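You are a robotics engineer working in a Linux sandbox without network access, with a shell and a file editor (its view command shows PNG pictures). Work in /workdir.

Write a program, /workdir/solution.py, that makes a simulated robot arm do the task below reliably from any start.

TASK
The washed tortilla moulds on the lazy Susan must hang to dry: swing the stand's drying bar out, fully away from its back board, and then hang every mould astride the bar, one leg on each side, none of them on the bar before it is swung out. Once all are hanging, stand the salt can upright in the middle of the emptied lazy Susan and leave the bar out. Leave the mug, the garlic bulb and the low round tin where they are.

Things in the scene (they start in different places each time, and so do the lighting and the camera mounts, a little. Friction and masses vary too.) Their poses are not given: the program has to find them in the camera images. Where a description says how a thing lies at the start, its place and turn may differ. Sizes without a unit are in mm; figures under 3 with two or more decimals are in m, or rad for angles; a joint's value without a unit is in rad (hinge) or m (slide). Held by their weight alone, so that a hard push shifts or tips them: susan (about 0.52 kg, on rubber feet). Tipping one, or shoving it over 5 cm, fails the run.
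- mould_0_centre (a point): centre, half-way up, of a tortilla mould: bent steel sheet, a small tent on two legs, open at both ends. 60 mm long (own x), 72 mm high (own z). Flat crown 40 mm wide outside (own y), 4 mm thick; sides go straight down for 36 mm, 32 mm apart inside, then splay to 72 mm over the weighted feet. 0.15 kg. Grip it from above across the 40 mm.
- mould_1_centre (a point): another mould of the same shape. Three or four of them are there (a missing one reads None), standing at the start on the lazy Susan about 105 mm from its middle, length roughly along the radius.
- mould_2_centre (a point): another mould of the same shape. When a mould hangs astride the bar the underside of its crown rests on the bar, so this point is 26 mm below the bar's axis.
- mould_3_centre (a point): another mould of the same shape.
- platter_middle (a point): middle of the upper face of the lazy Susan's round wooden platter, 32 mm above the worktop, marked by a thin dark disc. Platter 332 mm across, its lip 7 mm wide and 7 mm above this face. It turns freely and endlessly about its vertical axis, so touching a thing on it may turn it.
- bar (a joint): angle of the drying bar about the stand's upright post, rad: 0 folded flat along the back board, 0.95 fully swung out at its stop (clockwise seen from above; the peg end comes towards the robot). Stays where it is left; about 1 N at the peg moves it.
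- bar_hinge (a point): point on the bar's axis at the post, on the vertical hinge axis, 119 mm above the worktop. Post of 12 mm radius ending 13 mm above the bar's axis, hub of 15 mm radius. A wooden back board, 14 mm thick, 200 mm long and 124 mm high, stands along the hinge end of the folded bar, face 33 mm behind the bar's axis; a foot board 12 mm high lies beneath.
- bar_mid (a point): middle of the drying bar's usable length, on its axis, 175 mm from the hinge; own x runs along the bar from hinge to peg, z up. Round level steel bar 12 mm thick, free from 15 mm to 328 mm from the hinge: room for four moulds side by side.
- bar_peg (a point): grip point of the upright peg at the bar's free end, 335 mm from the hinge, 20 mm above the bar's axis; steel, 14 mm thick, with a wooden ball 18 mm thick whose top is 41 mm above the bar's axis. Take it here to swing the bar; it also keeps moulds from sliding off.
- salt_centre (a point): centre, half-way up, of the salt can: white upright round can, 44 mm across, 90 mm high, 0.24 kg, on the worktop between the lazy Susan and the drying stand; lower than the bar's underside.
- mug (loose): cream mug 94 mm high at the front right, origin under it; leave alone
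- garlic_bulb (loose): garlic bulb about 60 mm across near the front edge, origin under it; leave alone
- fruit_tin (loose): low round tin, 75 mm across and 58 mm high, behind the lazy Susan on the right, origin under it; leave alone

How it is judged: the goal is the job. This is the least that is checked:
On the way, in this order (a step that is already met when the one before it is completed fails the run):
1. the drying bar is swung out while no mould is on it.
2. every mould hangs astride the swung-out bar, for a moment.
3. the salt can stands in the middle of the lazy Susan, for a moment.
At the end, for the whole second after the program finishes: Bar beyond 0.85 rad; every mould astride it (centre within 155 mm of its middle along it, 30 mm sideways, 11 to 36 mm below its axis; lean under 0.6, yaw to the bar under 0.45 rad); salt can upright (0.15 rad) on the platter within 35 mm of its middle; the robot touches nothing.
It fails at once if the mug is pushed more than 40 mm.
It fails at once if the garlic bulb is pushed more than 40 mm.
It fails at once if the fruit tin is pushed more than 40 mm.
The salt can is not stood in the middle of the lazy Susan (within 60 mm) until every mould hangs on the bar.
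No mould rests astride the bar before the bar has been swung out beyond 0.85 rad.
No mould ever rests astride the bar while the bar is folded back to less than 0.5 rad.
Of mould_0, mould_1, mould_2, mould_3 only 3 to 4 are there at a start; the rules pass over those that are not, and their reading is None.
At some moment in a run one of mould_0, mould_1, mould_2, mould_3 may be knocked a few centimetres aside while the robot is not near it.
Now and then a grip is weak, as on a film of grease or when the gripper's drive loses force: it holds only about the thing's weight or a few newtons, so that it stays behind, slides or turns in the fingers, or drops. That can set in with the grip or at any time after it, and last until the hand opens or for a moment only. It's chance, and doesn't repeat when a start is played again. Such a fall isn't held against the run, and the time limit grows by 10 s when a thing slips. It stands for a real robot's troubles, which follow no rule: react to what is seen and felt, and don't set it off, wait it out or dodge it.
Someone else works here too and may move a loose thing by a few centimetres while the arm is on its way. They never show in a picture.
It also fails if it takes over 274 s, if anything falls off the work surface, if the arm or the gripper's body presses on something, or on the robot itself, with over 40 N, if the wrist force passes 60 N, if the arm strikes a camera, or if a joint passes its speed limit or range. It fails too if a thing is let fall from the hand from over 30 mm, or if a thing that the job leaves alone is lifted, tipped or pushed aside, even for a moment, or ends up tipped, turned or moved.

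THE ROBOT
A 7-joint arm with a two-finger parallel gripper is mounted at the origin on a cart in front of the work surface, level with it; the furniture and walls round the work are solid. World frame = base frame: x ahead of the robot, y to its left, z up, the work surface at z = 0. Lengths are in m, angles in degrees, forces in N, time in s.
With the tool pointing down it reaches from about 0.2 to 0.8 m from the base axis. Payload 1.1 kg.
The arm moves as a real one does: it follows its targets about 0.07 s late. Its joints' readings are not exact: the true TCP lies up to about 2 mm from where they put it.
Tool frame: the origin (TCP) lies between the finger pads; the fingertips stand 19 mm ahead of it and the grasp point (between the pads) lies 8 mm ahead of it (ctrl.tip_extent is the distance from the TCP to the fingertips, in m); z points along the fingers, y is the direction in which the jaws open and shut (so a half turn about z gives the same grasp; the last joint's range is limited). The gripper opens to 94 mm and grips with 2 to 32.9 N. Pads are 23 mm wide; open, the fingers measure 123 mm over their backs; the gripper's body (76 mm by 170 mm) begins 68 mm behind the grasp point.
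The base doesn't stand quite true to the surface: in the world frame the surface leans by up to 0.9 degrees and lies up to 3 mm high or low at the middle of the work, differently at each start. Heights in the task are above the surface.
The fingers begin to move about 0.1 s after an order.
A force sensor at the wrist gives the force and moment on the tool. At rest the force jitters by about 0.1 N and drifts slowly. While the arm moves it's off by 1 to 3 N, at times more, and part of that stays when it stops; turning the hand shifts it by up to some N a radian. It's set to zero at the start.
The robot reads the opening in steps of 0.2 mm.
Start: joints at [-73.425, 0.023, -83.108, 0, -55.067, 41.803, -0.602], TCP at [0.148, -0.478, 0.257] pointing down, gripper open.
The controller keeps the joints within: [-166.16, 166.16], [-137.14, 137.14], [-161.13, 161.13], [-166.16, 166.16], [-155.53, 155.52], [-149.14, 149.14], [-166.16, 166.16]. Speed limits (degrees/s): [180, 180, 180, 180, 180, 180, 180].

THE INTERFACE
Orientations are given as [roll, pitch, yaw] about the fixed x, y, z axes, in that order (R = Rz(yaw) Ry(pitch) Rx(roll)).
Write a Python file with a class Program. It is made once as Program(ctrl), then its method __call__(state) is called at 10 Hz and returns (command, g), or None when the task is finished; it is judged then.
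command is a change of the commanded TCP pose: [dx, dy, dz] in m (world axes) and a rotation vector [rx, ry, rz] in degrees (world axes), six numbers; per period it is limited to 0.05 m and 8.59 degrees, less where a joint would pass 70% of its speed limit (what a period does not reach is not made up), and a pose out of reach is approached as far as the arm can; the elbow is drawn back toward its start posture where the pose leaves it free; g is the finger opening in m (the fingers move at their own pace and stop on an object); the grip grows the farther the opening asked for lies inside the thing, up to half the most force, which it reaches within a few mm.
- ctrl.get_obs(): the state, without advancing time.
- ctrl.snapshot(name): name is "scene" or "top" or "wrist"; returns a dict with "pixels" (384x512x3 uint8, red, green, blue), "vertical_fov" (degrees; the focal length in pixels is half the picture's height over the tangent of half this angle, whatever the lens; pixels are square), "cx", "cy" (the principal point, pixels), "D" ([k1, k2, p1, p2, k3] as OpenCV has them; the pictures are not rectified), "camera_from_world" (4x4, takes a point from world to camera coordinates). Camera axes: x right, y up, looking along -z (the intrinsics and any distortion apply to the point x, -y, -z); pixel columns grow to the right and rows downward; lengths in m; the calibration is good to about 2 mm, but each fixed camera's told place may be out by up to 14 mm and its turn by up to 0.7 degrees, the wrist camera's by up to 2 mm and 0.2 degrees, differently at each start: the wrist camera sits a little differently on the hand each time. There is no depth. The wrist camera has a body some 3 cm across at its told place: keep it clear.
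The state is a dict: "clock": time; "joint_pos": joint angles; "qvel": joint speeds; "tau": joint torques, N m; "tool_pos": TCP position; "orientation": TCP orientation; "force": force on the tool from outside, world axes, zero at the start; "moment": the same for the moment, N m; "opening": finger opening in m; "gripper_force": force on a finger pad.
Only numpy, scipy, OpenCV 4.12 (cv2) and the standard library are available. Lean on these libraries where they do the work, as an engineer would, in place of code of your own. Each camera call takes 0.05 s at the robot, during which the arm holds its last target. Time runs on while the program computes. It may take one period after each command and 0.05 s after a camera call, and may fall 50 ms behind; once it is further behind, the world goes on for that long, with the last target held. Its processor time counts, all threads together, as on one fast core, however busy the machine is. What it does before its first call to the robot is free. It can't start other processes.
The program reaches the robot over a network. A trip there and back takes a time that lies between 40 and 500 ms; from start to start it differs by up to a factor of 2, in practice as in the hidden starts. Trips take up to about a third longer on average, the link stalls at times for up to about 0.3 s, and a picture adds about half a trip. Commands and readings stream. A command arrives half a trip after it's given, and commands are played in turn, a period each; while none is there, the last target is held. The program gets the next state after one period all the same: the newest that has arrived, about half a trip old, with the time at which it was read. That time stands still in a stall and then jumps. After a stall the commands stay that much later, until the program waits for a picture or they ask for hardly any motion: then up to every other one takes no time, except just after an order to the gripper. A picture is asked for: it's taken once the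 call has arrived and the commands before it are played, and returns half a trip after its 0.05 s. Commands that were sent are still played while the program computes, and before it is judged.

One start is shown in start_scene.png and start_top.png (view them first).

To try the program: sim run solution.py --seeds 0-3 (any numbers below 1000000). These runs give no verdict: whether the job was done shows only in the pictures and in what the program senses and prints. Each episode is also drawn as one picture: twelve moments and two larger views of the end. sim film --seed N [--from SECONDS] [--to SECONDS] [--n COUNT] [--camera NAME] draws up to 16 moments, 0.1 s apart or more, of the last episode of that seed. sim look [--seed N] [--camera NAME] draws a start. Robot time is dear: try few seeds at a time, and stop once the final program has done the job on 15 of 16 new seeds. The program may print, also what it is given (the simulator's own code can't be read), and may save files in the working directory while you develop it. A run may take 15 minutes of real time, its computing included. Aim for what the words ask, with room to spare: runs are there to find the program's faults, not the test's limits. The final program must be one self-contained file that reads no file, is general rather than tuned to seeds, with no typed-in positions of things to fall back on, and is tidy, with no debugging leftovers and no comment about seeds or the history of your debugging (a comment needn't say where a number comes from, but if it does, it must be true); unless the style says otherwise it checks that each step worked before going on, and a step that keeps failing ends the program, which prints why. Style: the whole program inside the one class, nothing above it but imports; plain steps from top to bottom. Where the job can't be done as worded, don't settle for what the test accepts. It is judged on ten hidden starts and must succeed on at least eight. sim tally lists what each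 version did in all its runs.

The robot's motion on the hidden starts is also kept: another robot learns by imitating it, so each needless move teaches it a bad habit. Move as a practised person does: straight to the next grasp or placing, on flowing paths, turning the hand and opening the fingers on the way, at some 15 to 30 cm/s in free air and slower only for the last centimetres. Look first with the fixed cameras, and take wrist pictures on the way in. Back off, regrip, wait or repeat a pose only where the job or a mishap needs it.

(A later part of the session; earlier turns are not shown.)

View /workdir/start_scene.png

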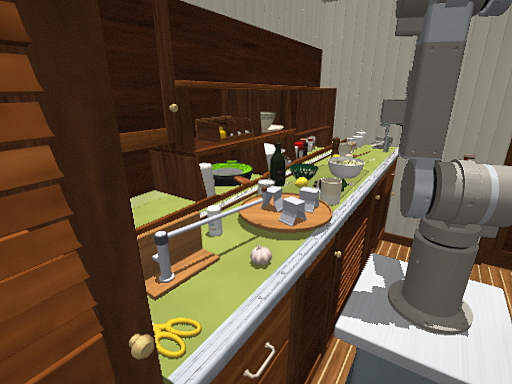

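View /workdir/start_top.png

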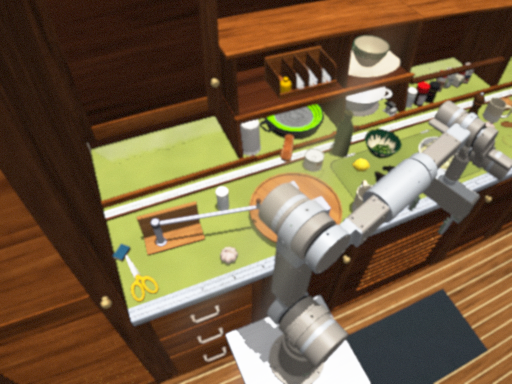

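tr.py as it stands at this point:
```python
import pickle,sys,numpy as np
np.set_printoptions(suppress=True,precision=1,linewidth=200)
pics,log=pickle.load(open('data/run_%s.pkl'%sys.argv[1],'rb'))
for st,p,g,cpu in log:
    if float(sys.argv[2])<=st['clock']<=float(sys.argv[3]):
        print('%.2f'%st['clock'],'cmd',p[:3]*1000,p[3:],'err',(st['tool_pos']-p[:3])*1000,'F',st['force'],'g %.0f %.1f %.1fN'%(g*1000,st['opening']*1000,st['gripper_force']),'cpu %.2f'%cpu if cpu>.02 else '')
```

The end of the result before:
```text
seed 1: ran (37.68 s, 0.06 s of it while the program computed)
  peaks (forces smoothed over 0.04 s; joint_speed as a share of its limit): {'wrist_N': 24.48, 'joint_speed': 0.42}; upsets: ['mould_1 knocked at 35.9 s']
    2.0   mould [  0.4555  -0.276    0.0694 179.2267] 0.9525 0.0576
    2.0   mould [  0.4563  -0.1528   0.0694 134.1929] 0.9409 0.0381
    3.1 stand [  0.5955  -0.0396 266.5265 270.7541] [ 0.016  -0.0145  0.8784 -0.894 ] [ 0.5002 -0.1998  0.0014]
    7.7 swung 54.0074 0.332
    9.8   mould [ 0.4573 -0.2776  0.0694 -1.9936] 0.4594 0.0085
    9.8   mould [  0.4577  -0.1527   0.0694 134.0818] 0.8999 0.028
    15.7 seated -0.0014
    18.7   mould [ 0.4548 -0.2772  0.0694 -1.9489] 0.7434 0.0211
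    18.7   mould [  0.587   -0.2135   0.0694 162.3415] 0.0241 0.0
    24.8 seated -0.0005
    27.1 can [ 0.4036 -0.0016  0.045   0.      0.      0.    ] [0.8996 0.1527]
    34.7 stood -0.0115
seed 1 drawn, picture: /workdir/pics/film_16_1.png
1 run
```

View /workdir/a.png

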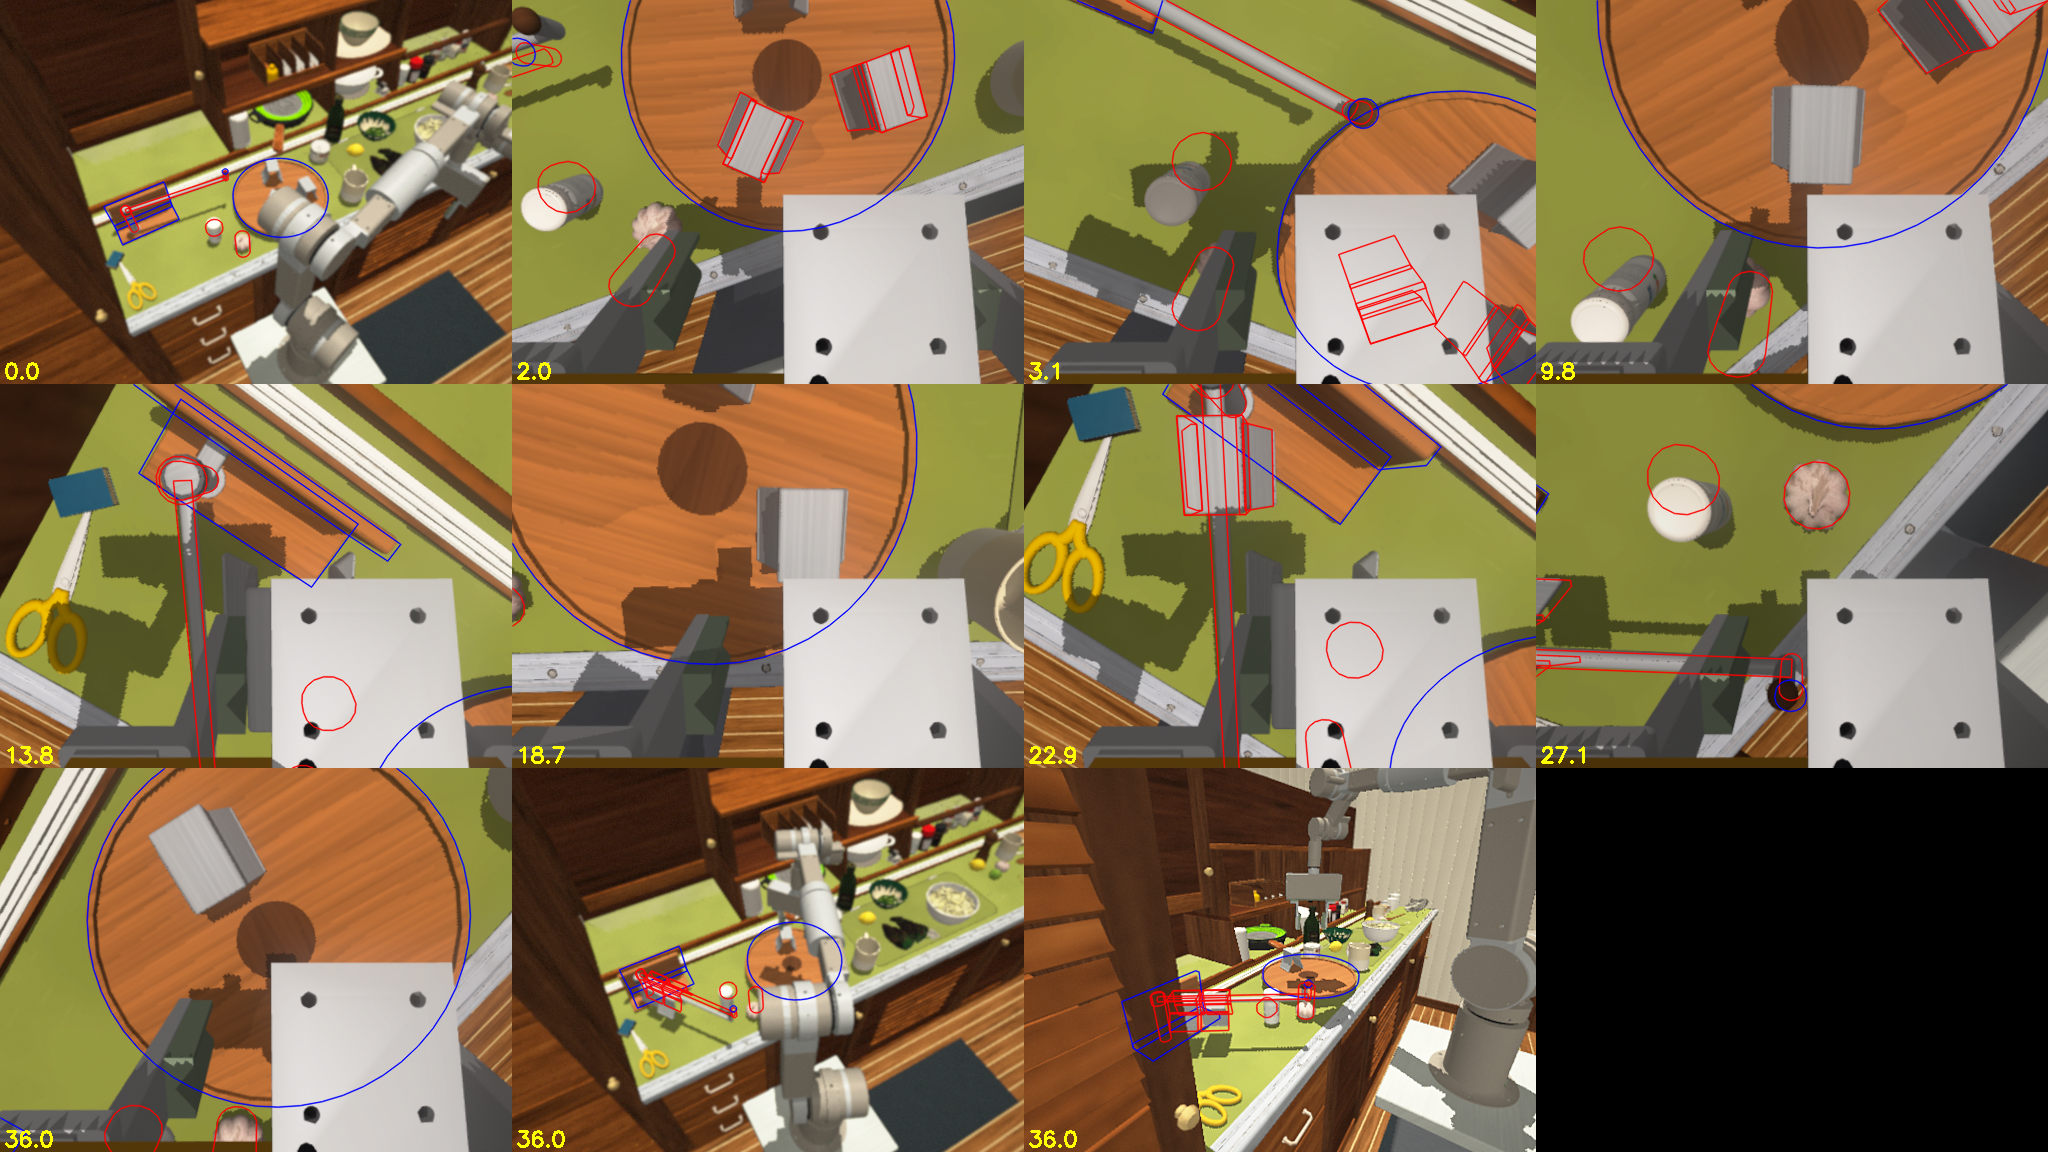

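```bash
cd /workdir; python3 tr.py 1 0 17
```

```text
0.00 cmd [ 149.8 -474.8  256.9] [107.6   0.    0. ] err [-2.2 -2.5 -0.3] F [0. 0. 0.] g 94 94.0 0.0N cpu 0.15
0.20 cmd [ 156.3 -467.6  257.7] [108.8   0.    0. ] err [-8.8 -9.7 -1. ] F [-0.  -0.  -0.1] g 94 94.0 0.0N 
0.30 cmd [ 167.3 -455.4  259. ] [110.9   0.    0. ] err [-19.1 -21.6  -1.3] F [-0.7  0.1 -0.5] g 94 94.0 0.0N 
0.40 cmd [ 182.6 -438.4  260.8] [113.7   0.    0. ] err [-28.4 -34.1   0.3] F [-0.3 -0.8  1.3] g 94 94.0 0.0N 
0.50 cmd [ 200.1 -419.   262.9] [117.   0.   0.] err [-35.2 -40.9  -1. ] F [-0.7  1.2  0.8] g 94 94.0 0.0N 
0.60 cmd [ 217.6 -399.5  264.9] [120.3   0.    0. ] err [-37.9 -43.5  -1.6] F [-0.1  0.6 -0.3] g 94 94.0 0.0N 
0.70 cmd [ 235.1 -380.1  267. ] [123.5   0.    0. ] err [-38.  -43.9  -1.4] F [ 0.5 -0.1 -1.8] g 94 94.0 0.0N 
0.80 cmd [ 252.6 -360.6  269.1] [126.8   0.    0. ] err [-37.8 -43.7  -1.1] F [-0.3 -0.6  0.2] g 94 94.0 0.0N 
0.90 cmd [ 270.1 -341.2  271.1] [130.1   0.    0. ] err [-37.7 -43.7  -1.1] F [0.1 0.9 0. ] g 94 94.0 0.0N 
1.00 cmd [ 287.6 -321.8  273.2] [133.4   0.    0. ] err [-37.6 -43.7  -1.1] F [ 0.2 -0.3  1.4] g 94 94.0 0.0N 
1.10 cmd [ 305.1 -302.3  275.3] [136.6   0.    0. ] err [-37.6 -43.7  -1.1] F [-1.4  0.5 -0.3] g 94 94.0 0.0N 
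1.20 cmd [ 322.6 -282.9  277.3] [139.9   0.    0. ] err [-37.4 -43.9  -1.1] F [ 0.3  0.5 -0.7] g 94 94.0 0.0N 
1.30 cmd [ 340.1 -263.4  279.4] [143.2   0.    0. ] err [-36.9 -44.2  -1.1] F [-0.4  0.5  2.3] g 94 94.0 0.0N 
1.40 cmd [ 357.6 -244.   281.5] [146.5   0.    0. ] err [-37.1 -43.9  -2.5] F [ 1.5  1.1 -0.5] g 94 94.0 0.0N 
1.50 cmd [ 375.1 -224.5  283.5] [149.7   0.    0. ] err [-38.6 -42.7  -4.4] F [ 0.3  0.5 -0.9] g 94 94.0 0.0N 
1.60 cmd [ 392.  -205.7  285.5] [152.9   0.    0. ] err [-39.1 -41.3  -3. ] F [-0.6  2.9 -1.6] g 94 94.0 0.0N 
1.70 cmd [ 406.9 -189.2  287.3] [155.7   0.    0. ] err [-37.6 -37.8  -2.1] F [-0.8 -0.1 -0.6] g 94 94.0 0.0N 
1.80 cmd [ 419.5 -175.2  288.8] [158.   0.   0.] err [-33.6 -33.   -1.7] F [-0.6  2.3  1.5] g 94 94.0 0.0N 
1.90 cmd [ 430.  -163.5  290. ] [160.   0.   0.] err [-28.8 -27.7  -1.1] F [1.  1.5 1.4] g 94 94.0 0.0N 
2.00 cmd [ 438.8 -152.1  286.7] [163.8   0.    0. ] err [-24.6 -24.7   3.7] F [ 0.6  1.4 -0.5] g 55 94.0 0.0N cpu 0.17
2.23 cmd [ 451.  -136.3  282.1] [168.9   0.    0. ] err [-22.4 -25.9   9.4] F [ 0.5  0.  -0.3] g 55 94.0 0.0N 
2.33 cmd [ 464.3 -119.   277. ] [174.6   0.    0. ] err [-28.6 -35.5  12.1] F [0.2 0.1 0.7] g 55 89.5 0.0N 
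2.43 cmd [ 477.6 -101.7  272. ] [180.3   0.    0. ] err [-30.9 -38.   12.4] F [-0.6 -0.8 -0. ] g 55 71.9 0.0N 
2.53 cmd [490.9 -84.4 266.9] [185.9   0.    0. ] err [-31.1 -38.1  12.1] F [-0.3  2.5  0.3] g 55 57.6 0.0N 
2.63 cmd [503.2 -68.4 262.3] [191.2   0.    0. ] err [-30.  -36.7  11.6] F [0.8 1.5 0.9] g 55 55.2 0.0N 
2.73 cmd [513.9 -54.6 258.3] [195.7   0.    0. ] err [-27.2 -33.3  10.6] F [0.  0.5 1.2] g 55 55.0 0.0N 
2.83 cmd [522.8 -43.  254.9] [199.5   0.    0. ] err [-23.3 -28.8   9.2] F [0.8 1.3 0.6] g 55 55.0 0.0N 
2.93 cmd [530.1 -33.6 252.1] [202.6   0.    0. ] err [-19.1 -24.    7.7] F [-0.4  1.6  1.1] g 55 55.0 0.0N 
3.03 cmd [535.7 -26.3 250. ] [205.   0.   0.] err [-15.4 -19.2   6.3] F [ 1.1  1.1 -0.3] g 55 55.0 0.0N 
3.13 cmd [541.9 -27.7 246.4] [208.8   0.    0. ] err [-14.1  -7.9   7. ] F [-0.4  1.7  0.6] g 55 55.0 0.0N cpu 0.04
3.36 cmd [551.4 -29.8 240.9] [214.6   0.    0. ] err [-16.1   3.6   9.7] F [-1.5  1.4 -0.1] g 55 55.0 0.0N 
3.46 cmd [563.8 -32.5 233.8] [222.1   0.    0. ] err [-23.2   6.   15.3] F [-0.4  1.5  1. ] g 55 55.0 0.0N 
3.56 cmd [575.4 -35.1 226.9] [229.2   0.    0. ] err [-25.6   8.1  17.1] F [-1.1  1.3 -0.8] g 55 55.0 0.0N 
3.66 cmd [584.1 -37.1 219.3] [234.5   0.    0. ] err [-22.5   9.3  17.6] F [-0.3  1.7 -1.3] g 55 55.0 0.0N 
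3.76 cmd [590.6 -38.5 209.6] [238.5   0.    0. ] err [-17.2   9.4  19.6] F [ 1.1  2.2 -0.9] g 55 55.0 0.0N 
3.86 cmd [594.4 -39.3 197.7] [240.8   0.    0. ] err [-11.5   8.3  23.8] F [-0.5  1.7 -0.6] g 55 55.0 0.0N 
3.96 cmd [595.5 -39.6 183.6] [241.4   0.    0. ] err [-6.7  7.2 28.7] F [-1.2  1.8 -1.7] g 55 55.0 0.0N 
4.06 cmd [595.5 -39.6 171.3] [241.4   0.    0. ] err [-0.5  6.1 32. ] F [0.5 2.3 0.1] g 55 55.0 0.0N 
4.16 cmd [595.5 -39.6 162.5] [241.4   0.    0. ] err [ 3.2  4.8 29.3] F [0.6 1.9 0.8] g 55 55.0 0.0N 
4.26 cmd [595.5 -39.6 157.2] [241.4   0.    0. ] err [ 1.7  3.1 19.6] F [-0.   0.5 -0.2] g 55 55.0 0.0N 
4.36 cmd [595.5 -39.6 155.4] [241.4   0.    0. ] err [ 0.4  1.6 10.1] F [0.5 1.5 0.5] g 55 55.0 0.0N 
4.46 cmd [595.5 -39.6 155.4] [241.4   0.    0. ] err [0.1 0.6 3.7] F [-0.3  1.4 -0.3] g 16 55.0 0.0N 
4.56 cmd [595.5 -39.6 155.4] [241.4   0.    0. ] err [ 0.1 -0.   1.3] F [-0.   1.6 -0.2] g 16 55.0 0.0N 
4.66 cmd [595.5 -39.6 155.4] [241.4   0.    0. ] err [ 0.3 -0.3  1.1] F [-0.1  1.4 -0.2] g 16 50.5 0.0N 
4.76 cmd [595.5 -39.6 155.4] [241.4   0.    0. ] err [ 0.3 -0.4  1.2] F [-0.2  1.5 -0.1] g 16 32.9 0.0N 
4.86 cmd [595.5 -39.6 155.4] [241.4   0.    0. ] err [ 0.5 -0.6  1.2] F [ 0.5 -0.9 -0.1] g 16 18.6 0.8N 
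4.96 cmd [595.5 -39.6 155.4] [241.4   0.    0. ] err [ 0.6 -0.7  1.2] F [ 0.   0.6 -0.1] g 16 16.8 16.5N 
5.06 cmd [591.9 -39.2 155.4] [241.1   0.    0. ] err [ 4.1 -1.1  1.2] F [0.2 0.6 0.1] g 16 16.8 16.4N 
5.16 cmd [581.5 -38.2 155.4] [240.2   0.    0. ] err [14.5 -2.1  1.2] F [0.6 0.3 2.9] g 16 16.8 16.4N 
5.26 cmd [564.2 -36.  155.4] [238.7   0.    0. ] err [31.6 -4.3  0.9] F [ 1.4  1.1 13.4] g 16 16.8 16.4N 
5.36 cmd [543.  -32.  155.4] [236.9   0.    0. ] err [46.3 -7.8  1. ] F [ 1.9 -0.  14.8] g 16 16.8 16.4N 
5.46 cmd [522.1 -26.6 155.4] [235.   0.   0.] err [ 51.5 -11.5   1.2] F [ 3.1  9.  13.8] g 16 16.8 16.4N 
5.56 cmd [501.5 -19.9 155.4] [233.2   0.    0. ] err [ 51.8 -15.1   1.5] F [ 5.5 10.8 13.4] g 16 16.8 16.4N 
5.66 cmd [481.4 -11.8 155.4] [231.3   0.    0. ] err [ 50.9 -18.3   1.8] F [ 5.  10.9 11.8] g 16 16.8 16.4N 
5.76 cmd [461.9  -2.5 155.4] [229.5   0.    0. ] err [ 49.9 -21.6   2. ] F [ 3.   7.5 11.9] g 16 16.8 16.4N 
5.86 cmd [443.    8.1 155.4] [227.6   0.    0. ] err [ 48.6 -24.7   2.3] F [ 3.2  4.  14.1] g 16 16.8 16.4N 
5.96 cmd [424.9  19.8 155.4] [225.8   0.    0. ] err [ 47.  -27.6   2.5] F [ 1.3  2.4 12.9] g 16 16.8 16.4N 
6.06 cmd [407.5  32.7 155.4] [223.9   0.    0. ] err [ 45.4 -30.4   2.7] F [ 2.8  0.7 16.6] g 16 16.8 16.4N 
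6.16 cmd [391.3  46.4 155.4] [222.1   0.    0. ] err [ 43.3 -32.7   2.9] F [ 2.5  1.1 15.3] g 16 16.8 16.4N 
6.26 cmd [378.2  59.  155.4] [220.6   0.    0. ] err [ 38.7 -32.6   3.1] F [ 1.3  0.9 18.7] g 16 16.8 16.4N 
6.36 cmd [368.1  69.6 155.4] [219.3   0.    0. ] err [ 32.5 -29.7   3.3] F [ 0.2  0.2 17.1] g 16 16.8 16.4N 
6.46 cmd [360.7  78.  155.4] [218.3   0.    0. ] err [ 25.7 -25.    3.4] F [-0.1 -1.2 18.2] g 16 16.8 16.4N 
6.56 cmd [355.7  83.9 155.4] [217.7   0.    0. ] err [ 19.9 -19.6   3.4] F [-1.1  0.7 19.6] g 16 16.8 16.4N 
6.66 cmd [352.9  87.1 155.4] [217.3   0.    0. ] err [ 14.5 -13.8   3.5] F [-1.7 -1.9 20.6] g 16 16.8 16.4N 
6.76 cmd [351.5  89.1 155.4] [217.1   0.    0. ] err [10.7 -9.3  3.5] F [-1.  -1.5 21.6] g 16 16.8 16.4N 
6.86 cmd [350.   91.1 155.4] [216.9   0.    0. ] err [ 9.  -7.5  3.6] F [-1.  -0.7 21.3] g 16 16.8 16.4N 
6.96 cmd [348.5  93.2 155.4] [216.7   0.    0. ] err [ 8.8 -7.2  3.6] F [-1.8 -1.  22.3] g 16 16.8 16.4N 
7.06 cmd [347.1  95.2 155.4] [216.5   0.    0. ] err [ 8.7 -7.2  3.6] F [-1.2 -2.  22.1] g 16 16.8 16.4N 
7.16 cmd [345.6  97.2 155.4] [216.3   0.    0. ] err [ 8.7 -7.3  3.6] F [-2.1 -1.3 22.5] g 16 16.8 16.4N 
7.26 cmd [344.2  99.2 155.4] [216.   0.   0.] err [ 8.6 -7.3  3.6] F [-1.9 -2.5 22.6] g 16 16.8 16.4N 
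7.36 cmd [342.7 101.3 155.4] [215.8   0.    0. ] err [ 8.7 -7.2  3.6] F [-2.7 -1.9 23.4] g 16 16.8 16.4N 
7.46 cmd [341.2 103.3 155.4] [215.6   0.    0. ] err [ 8.6 -7.2  3.6] F [-1.6 -3.1 22.5] g 16 16.8 16.4N 
7.56 cmd [347.5  94.5 155.4] [215.6   0.    0. ] err [2.2 1.6 3.6] F [ 1.2 -7.6 20.6] g 16 16.8 16.4N 
7.66 cmd [347.5  94.5 155.4] [215.6   0.    0. ] err [2.2 1.6 3.6] F [ 2.7 -8.1 19.5] g 45 16.8 16.5N 
7.76 cmd [347.5  94.5 155.4] [215.6   0.    0. ] err [3.1 0.1 3.5] F [ 1.4  1.5 27.1] g 45 16.8 16.4N 
7.86 cmd [347.5  94.5 155.4] [215.6   0.    0. ] err [ 3.  -1.4  2.3] F [0.9 2.  0.9] g 45 21.4 0.0N 
7.96 cmd [347.5  94.5 159. ] [215.6   0.    0. ] err [ 2.4 -1.6 -2.4] F [0.5 1.5 0.2] g 68 38.4 0.0N 
8.06 cmd [347.5  94.5 169.5] [215.6   0.    0. ] err [  2.1  -1.2 -13.1] F [0.2 2.3 0.3] g 68 44.2 0.0N 
8.16 cmd [347.6  94.5 186.9] [215.6   0.    0. ] err [ -1.3  -1.5 -30.7] F [ 1.1  1.5 -0.7] g 68 49.3 0.0N 
8.26 cmd [349.2  90.2 202.7] [214.   0.   0.] err [ -5.4   2.4 -40.5] F [-0.7  1.3 -1.4] g 68 64.3 0.0N 
8.36 cmd [353.7  78.3 211. ] [209.7   0.    0. ] err [ -8.4  14.7 -31.2] F [-1.1  1.8 -0.2] g 68 67.5 0.0N 
8.46 cmd [360.3  61.  212. ] [203.3   0.    0. ] err [-12.1  29.6 -14.2] F [0.  2.5 0. ] g 68 67.9 0.0N 
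8.56 cmd [367.2  42.8 210.3] [196.7   0.    0. ] err [-14.3  38.   -1.5] F [-0.6  3.   0.1] g 68 67.9 0.0N 
8.66 cmd [374.1  24.5 208.7] [190.   0.   0.] err [-15.6  40.    4.6] F [-1.   2.1 -0.3] g 68 67.9 0.0N 
8.76 cmd [381.    6.3 207.1] [183.3   0.    0. ] err [-17.4  39.9   5.1] F [ 1.4  1.1 -0.5] g 68 67.9 0.0N 
8.86 cmd [388.  -12.  205.4] [176.6   0.    0. ] err [-17.5  39.9   4.7] F [ 0.2 -0.3  0.8] g 68 67.9 0.0N 
8.96 cmd [394.9 -30.2 203.8] [169.9   0.    0. ] err [-17.5  40.    4.7] F [-0.6  1.3 -0.1] g 68 67.9 0.0N 
9.06 cmd [401.8 -48.4 202.1] [163.2   0.    0. ] err [-17.5  40.1   4.7] F [ 2.2  0.3 -1. ] g 68 67.9 0.0N 
9.16 cmd [408.7 -66.7 200.5] [156.6   0.    0. ] err [-17.4  40.2   4.7] F [0.2 1.3 0.7] g 68 67.9 0.0N 
9.26 cmd [415.1 -83.4 199. ] [150.4   0.    0. ] err [-16.8  38.8   4.6] F [1.  1.5 0.4] g 68 67.9 0.0N 
9.36 cmd [420.6 -97.9 197.7] [145.1   0.    0. ] err [-15.4  35.2   4.3] F [ 0.  -0.5  0.1] g 68 67.9 0.0N 
9.46 cmd [ 425.2 -110.2  196.6] [140.6   0.    0. ] err [-13.5  30.5   3.8] F [-0.2  1.8 -1. ] g 68 67.9 0.0N 
9.56 cmd [ 429.  -120.1  195.7] [137.   0.   0.] err [-11.6  25.5   3.3] F [1.  1.5 0.5] g 68 67.9 0.0N 
9.66 cmd [ 431.9 -127.7  195. ] [134.2   0.    0. ] err [-9.8 20.5  2.8] F [ 0.7 -0.5 -0.1] g 68 67.9 0.0N 
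9.76 cmd [ 438.7 -134.3  184.8] [134.2   0.    0. ] err [-12.7  16.8  12.1] F [0.7 0.2 0.8] g 68 67.9 0.0N cpu 0.12
9.99 cmd [ 447.4 -142.7  171.6] [134.1   0.    0. ] err [-16.7  14.8  24.2] F [-0.5  1.2  0.1] g 68 67.9 0.0N 
10.09 cmd [ 453.4 -148.5  157.7] [134.1   0.    0. ] err [-16.6  15.6  31.5] F [1.3 0.8 0.5] g 68 67.9 0.0N 
10.19 cmd [ 456.8 -151.8  141.7] [134.1   0.    0. ] err [-11.7  10.8  33.6] F [0.8 1.4 1.6] g 68 67.9 0.0N 
10.29 cmd [ 457.7 -152.7  125.6] [134.1   0.    0. ] err [-6.   5.1 35. ] F [ 1.9 -0.7  0.2] g 68 67.9 0.0N 
10.39 cmd [ 457.7 -152.7  112.9] [134.1   0.    0. ] err [ 1.6 -0.1 35.5] F [ 1.3 -0.1  0.7] g 68 67.9 0.0N 
10.49 cmd [ 457.7 -152.7  103.7] [134.1   0.    0. ] err [ 2.6 -1.4 28.1] F [ 1.8 -0.3 -0.4] g 68 67.9 0.0N 
10.59 cmd [ 457.7 -152.7   98.3] [134.1   0.    0. ] err [ 0.9 -0.5 18.3] F [ 1.4  0.5 -0.8] g 68 67.9 0.0N 
10.69 cmd [ 457.7 -152.7   96.4] [134.1   0.    0. ] err [ 0.3 -0.2  9.7] F [ 0.2 -0.4 -0.4] g 68 67.9 0.0N 
10.79 cmd [ 457.7 -152.7   96.4] [134.1   0.    0. ] err [ 0.2 -0.2  3.6] F [ 0.2  1.1 -0.2] g 30 67.9 0.0N 
10.89 cmd [ 457.7 -152.7   96.4] [134.1   0.    0. ] err [ 0.2 -0.2  1.2] F [ 0.7  0.7 -0.2] g 30 67.9 0.0N 
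10.99 cmd [ 457.7 -152.7   96.4] [134.1   0.    0. ] err [ 0.3 -0.2  1. ] F [ 0.8  0.5 -0.1] g 30 63.6 0.0N 
11.09 cmd [ 457.7 -152.7   96.4] [134.1   0.    0. ] err [ 0.4 -0.2  1. ] F [0.7 0.6 0. ] g 30 45.9 0.0N 
11.19 cmd [ 457.7 -152.7   96.4] [134.1   0.    0. ] err [ 0.4 -0.2  1. ] F [0.8 0.7 0.1] g 30 40.0 16.4N 
11.29 cmd [ 457.7 -152.7   96.4] [134.1   0.    0. ] err [ 0.4 -0.2  1. ] F [1.  0.5 0.1] g 30 40.0 16.4N 
11.39 cmd [ 457.7 -152.7  100.1] [134.1   0.    0. ] err [ 0.4 -0.3 -2.6] F [ 0.9  0.6 -0. ] g 30 40.0 16.4N 
11.49 cmd [ 457.7 -152.7  110.7] [134.1   0.    0. ] err [  0.4  -0.2 -13.3] F [ 0.8  0.5 -0. ] g 30 40.0 16.4N 
11.59 cmd [ 457.7 -152.7  128.5] [134.1   0.    0. ] err [  0.   -0.1 -31. ] F [ 0.9  0.3 -0.1] g 30 40.0 16.3N 
11.69 cmd [ 457.7 -152.7  153.5] [134.1   0.    0. ] err [ -4.    1.3 -51.8] F [-0.7  0.5 -4.1] g 30 40.0 16.3N 
11.79 cmd [ 457.8 -152.4  181.7] [134.1   0.    0. ] err [ -3.4   0.8 -61.7] F [ 1.2  1.2 -2.3] g 30 40.0 16.3N 
11.89 cmd [ 460.1 -146.5  206.6] [135.5   0.    0. ] err [ -3.5  -5.9 -59.4] F [-0.3  2.   0.2] g 30 40.0 16.3N 
11.99 cmd [ 465.6 -132.6  221.3] [138.6   0.    0. ] err [ -8.2 -20.  -45.4] F [ 1.4 -1.1 -1.6] g 30 40.0 16.3N 
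12.09 cmd [ 473.7 -111.8  226.1] [143.2   0.    0. ] err [-14.7 -39.5 -24.1] F [ 1.1 -0.5 -2.2] g 30 40.0 16.4N 
12.19 cmd [482.4 -89.5 226.7] [148.2   0.    0. ] err [-18.2 -51.1  -7.4] F [-1.3  0.6  1.1] g 30 40.0 16.4N 
12.29 cmd [491.2 -67.3 227.3] [153.2   0.    0. ] err [-19.2 -54.4   0.6] F [ 0.8 -0.1 -0.4] g 30 40.0 16.3N 
12.39 cmd [499.9 -45.  227.9] [158.2   0.    0. ] err [-20.2 -54.2   2.9] F [ 1.5 -0.2 -0.9] g 30 40.0 16.3N 
12.49 cmd [508.6 -22.7 228.5] [163.2   0.    0. ] err [-21.7 -53.8   2.2] F [-1.3  0.7 -0.2] g 30 40.0 16.3N 
12.59 cmd [517.4  -0.4 229.1] [168.2   0.    0. ] err [-21.4 -53.9   2. ] F [ 1.5  2.1 -1.2] g 30 40.0 16.3N 
12.69 cmd [526.1  21.9 229.7] [173.2   0.    0. ] err [-21.2 -54.1   2.1] F [-0.5  0.8 -0.1] g 30 40.0 16.3N 
12.79 cmd [534.9  44.2 230.3] [178.2   0.    0. ] err [-20.9 -54.3   2.2] F [-0.3 -0.3 -0.5] g 30 40.0 16.3N 
12.89 cmd [543.6  66.5 230.9] [183.2   0.    0. ] err [-20.7 -54.5   2.2] F [ 1.6  0.9 -1.1] g 30 40.0 16.3N 
12.99 cmd [552.3  88.8 231.5] [188.2   0.    0. ] err [-20.4 -54.6   2.2] F [ 1.6 -0.7 -0.8] g 30 40.0 16.3N 
13.09 cmd [561.1 111.1 232.2] [193.2   0.    0. ] err [-20.2 -54.8   2.3] F [ 0.2  3.6 -1.5] g 30 40.0 16.3N 
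13.19 cmd [569.8 133.4 232.8] [198.2   0.    0. ] err [-19.9 -54.9   2.4] F [-0.1  2.1 -0.4] g 30 40.0 16.3N 
13.29 cmd [578.4 155.3 233.4] [203.1   0.    0. ] err [-19.5 -54.7   2.4] F [ 1.2  2.6 -1.4] g 30 40.0 16.3N 
13.39 cmd [586.  174.7 233.9] [207.5   0.    0. ] err [-18.1 -52.    2.6] F [-0.5  2.7 -2.5] g 30 40.0 16.3N 
13.49 cmd [592.5 191.3 234.3] [211.2   0.    0. ] err [-15.8 -46.7   2.8] F [-1.7  0.7 -1.3] g 30 40.0 16.3N 
13.59 cmd [597.9 205.1 234.7] [214.3   0.    0. ] err [-13.2 -40.6   2.8] F [-0.7  0.5 -2.3] g 30 40.0 16.3N 
13.69 cmd [602.2 216.  235. ] [216.7   0.    0. ] err [-10.7 -34.5   3. ] F [ 0.8  1.  -2.5] g 30 40.0 16.3N 
13.79 cmd [593.  228.3 234. ] [216.7   0.    0. ] err [  4.2 -32.5   4.4] F [ 0.8  1.2 -1.5] g 30 40.0 16.3N 
14.02 cmd [583.3 241.3 232.7] [216.7   0.    0. ] err [ 19.2 -29.    4.9] F [ 0.5 -0.6 -2.1] g 30 40.0 16.4N 
14.12 cmd [576.5 250.5 228.2] [216.7   0.    0. ] err [ 21.3 -27.3   8. ] F [ 1.2  0.9 -1.6] g 30 40.0 16.4N 
14.22 cmd [571.8 256.7 218.8] [216.7   0.    0. ] err [ 16.  -18.2  14.7] F [-0.4  1.4 -0.3] g 30 40.0 16.3N 
14.32 cmd [569.6 259.7 204.7] [216.7   0.    0. ] err [ 9.1 -9.8 25.1] F [-0.6  2.4 -0.6] g 30 40.0 16.3N 
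14.42 cmd [569.3 260.1 185.6] [216.7   0.    0. ] err [ 3.5 -3.3 35.8] F [-0.6  2.1 -1.3] g 30 40.0 16.3N 
14.52 cmd [569.3 260.1 167.7] [216.7   0.    0. ] err [-0.9 -0.6 40. ] F [-1.4  2.7 -1.3] g 30 40.0 16.3N 
14.62 cmd [569.3 260.1 153.3] [216.7   0.    0. ] err [-0.9  0.2 39.4] F [ 0.3  2.3 -0.9] g 30 40.0 16.3N 
14.72 cmd [569.3 260.1 142.2] [216.7   0.    0. ] err [-0.5  0.4 32.7] F [-0.1  1.5 -1.1] g 30 40.0 16.3N 
14.82 cmd [569.3 260.1 134.6] [216.7   0.    0. ] err [-0.9  0.2 23.1] F [ 0.1  1.4 -2. ] g 30 40.0 16.3N 
14.92 cmd [569.3 260.1 130.4] [216.7   0.    0. ] err [-0.8  0.2 14.4] F [-0.1  1.9 -1.7] g 30 40.0 16.3N 
15.02 cmd [569.3 260.1 127.9] [216.7   0.    0. ] err [-0.7  0.3  8.5] F [ 0.   0.5 -1.6] g 30 40.0 16.3N 
15.12 cmd [569.3 260.1 125.4] [216.7   0.    0. ] err [-0.5  0.4  6.3] F [-0.4  1.1 -1.4] g 30 40.0 16.3N 
15.22 cmd [569.3 260.1 122.9] [216.7   0.    0. ] err [-0.2  0.5  6.3] F [-0.3  1.4 -1.8] g 30 40.0 16.3N 
15.32 cmd [569.3 260.1 120.4] [216.7   0.    0. ] err [-0.   0.6  6.6] F [ 0.1  1.9 -2.1] g 30 40.0 16.3N 
15.42 cmd [569.3 260.1 117.9] [216.7   0.    0. ] err [-0.1  0.5  6.5] F [ 0.5  1.2 -0.9] g 30 40.0 16.3N 
15.52 cmd [569.3 260.1 115.4] [216.7   0.    0. ] err [-0.2  0.5  6.3] F [ 0.1  1.7 -1.2] g 30 40.0 16.3N 
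15.62 cmd [569.3 260.1 120.1] [216.7   0.    0. ] err [-0.1  0.5  0. ] F [-2.3  0.5  9.6] g 30 40.0 16.4N 
15.72 cmd [569.3 260.1 120.1] [216.7   0.    0. ] err [ 0.8  0.9 -0. ] F [-1.9  0.8  9.6] g 60 40.0 16.4N 
15.82 cmd [569.3 260.1 120.1] [216.7   0.    0. ] err [ 0.8  0.9 -0. ] F [-1.9  0.7  9.5] g 60 40.0 16.4N 
15.92 cmd [569.3 260.1 120.1] [216.7   0.    0. ] err [ 0.6  0.9 -0.4] F [-0.4  1.4 -1.4] g 60 44.5 0.0N 
16.02 cmd [569.3 260.1 123.6] [216.7   0.    0. ] err [ 0.8  0.9 -3.7] F [-0.2  1.6  0.8] g 68 57.4 0.0N 
16.12 cmd [569.3 260.1 134.2] [216.7   0.    0. ] err [  0.6   0.4 -14.4] F [-0.5  1.  -0.6] g 68 59.6 0.0N 
16.22 cmd [569.3 260.1 151.7] [216.7   0.    0. ] err [ -1.5  -0.6 -32. ] F [-0.8  1.3 -0.6] g 68 64.0 0.0N 
16.32 cmd [569.2 259.7 176.1] [216.7   0.    0. ] err [ -3.3  -1.  -50.8] F [ 0.7  2.2 -0.9] g 68 67.5 0.0N 
16.42 cmd [567.1 252.  198.5] [216.2   0.    0. ] err [ -0.2   7.2 -54.9] F [-0.4  1.7 -1.1] g 68 67.9 0.0N 
16.52 cmd [562.2 234.4 210.7] [214.9   0.    0. ] err [  5.9  25.3 -40.5] F [-0.9  1.5  0. ] g 68 67.9 0.0N 
16.62 cmd [555.2 208.7 213.1] [213.   0.   0.] err [ 11.9  46.3 -17.9] F [1.1 2.3 0.8] g 68 67.9 0.0N 
16.72 cmd [548.  182.3 212.1] [211.1   0.    0. ] err [17.4 58.   1.9] F [0.3 3.1 0.9] g 68 67.9 0.0N 
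16.82 cmd [540.7 155.8 211.1] [209.2   0.    0. ] err [18.5 60.3  9.5] F [ 0.2  3.  -0.9] g 68 67.9 0.0N 
16.92 cmd [533.5 129.4 210.1] [207.3   0.    0. ] err [17.9 59.6  9.6] F [1.7 1.2 1. ] g 68 67.9 0.0N
```

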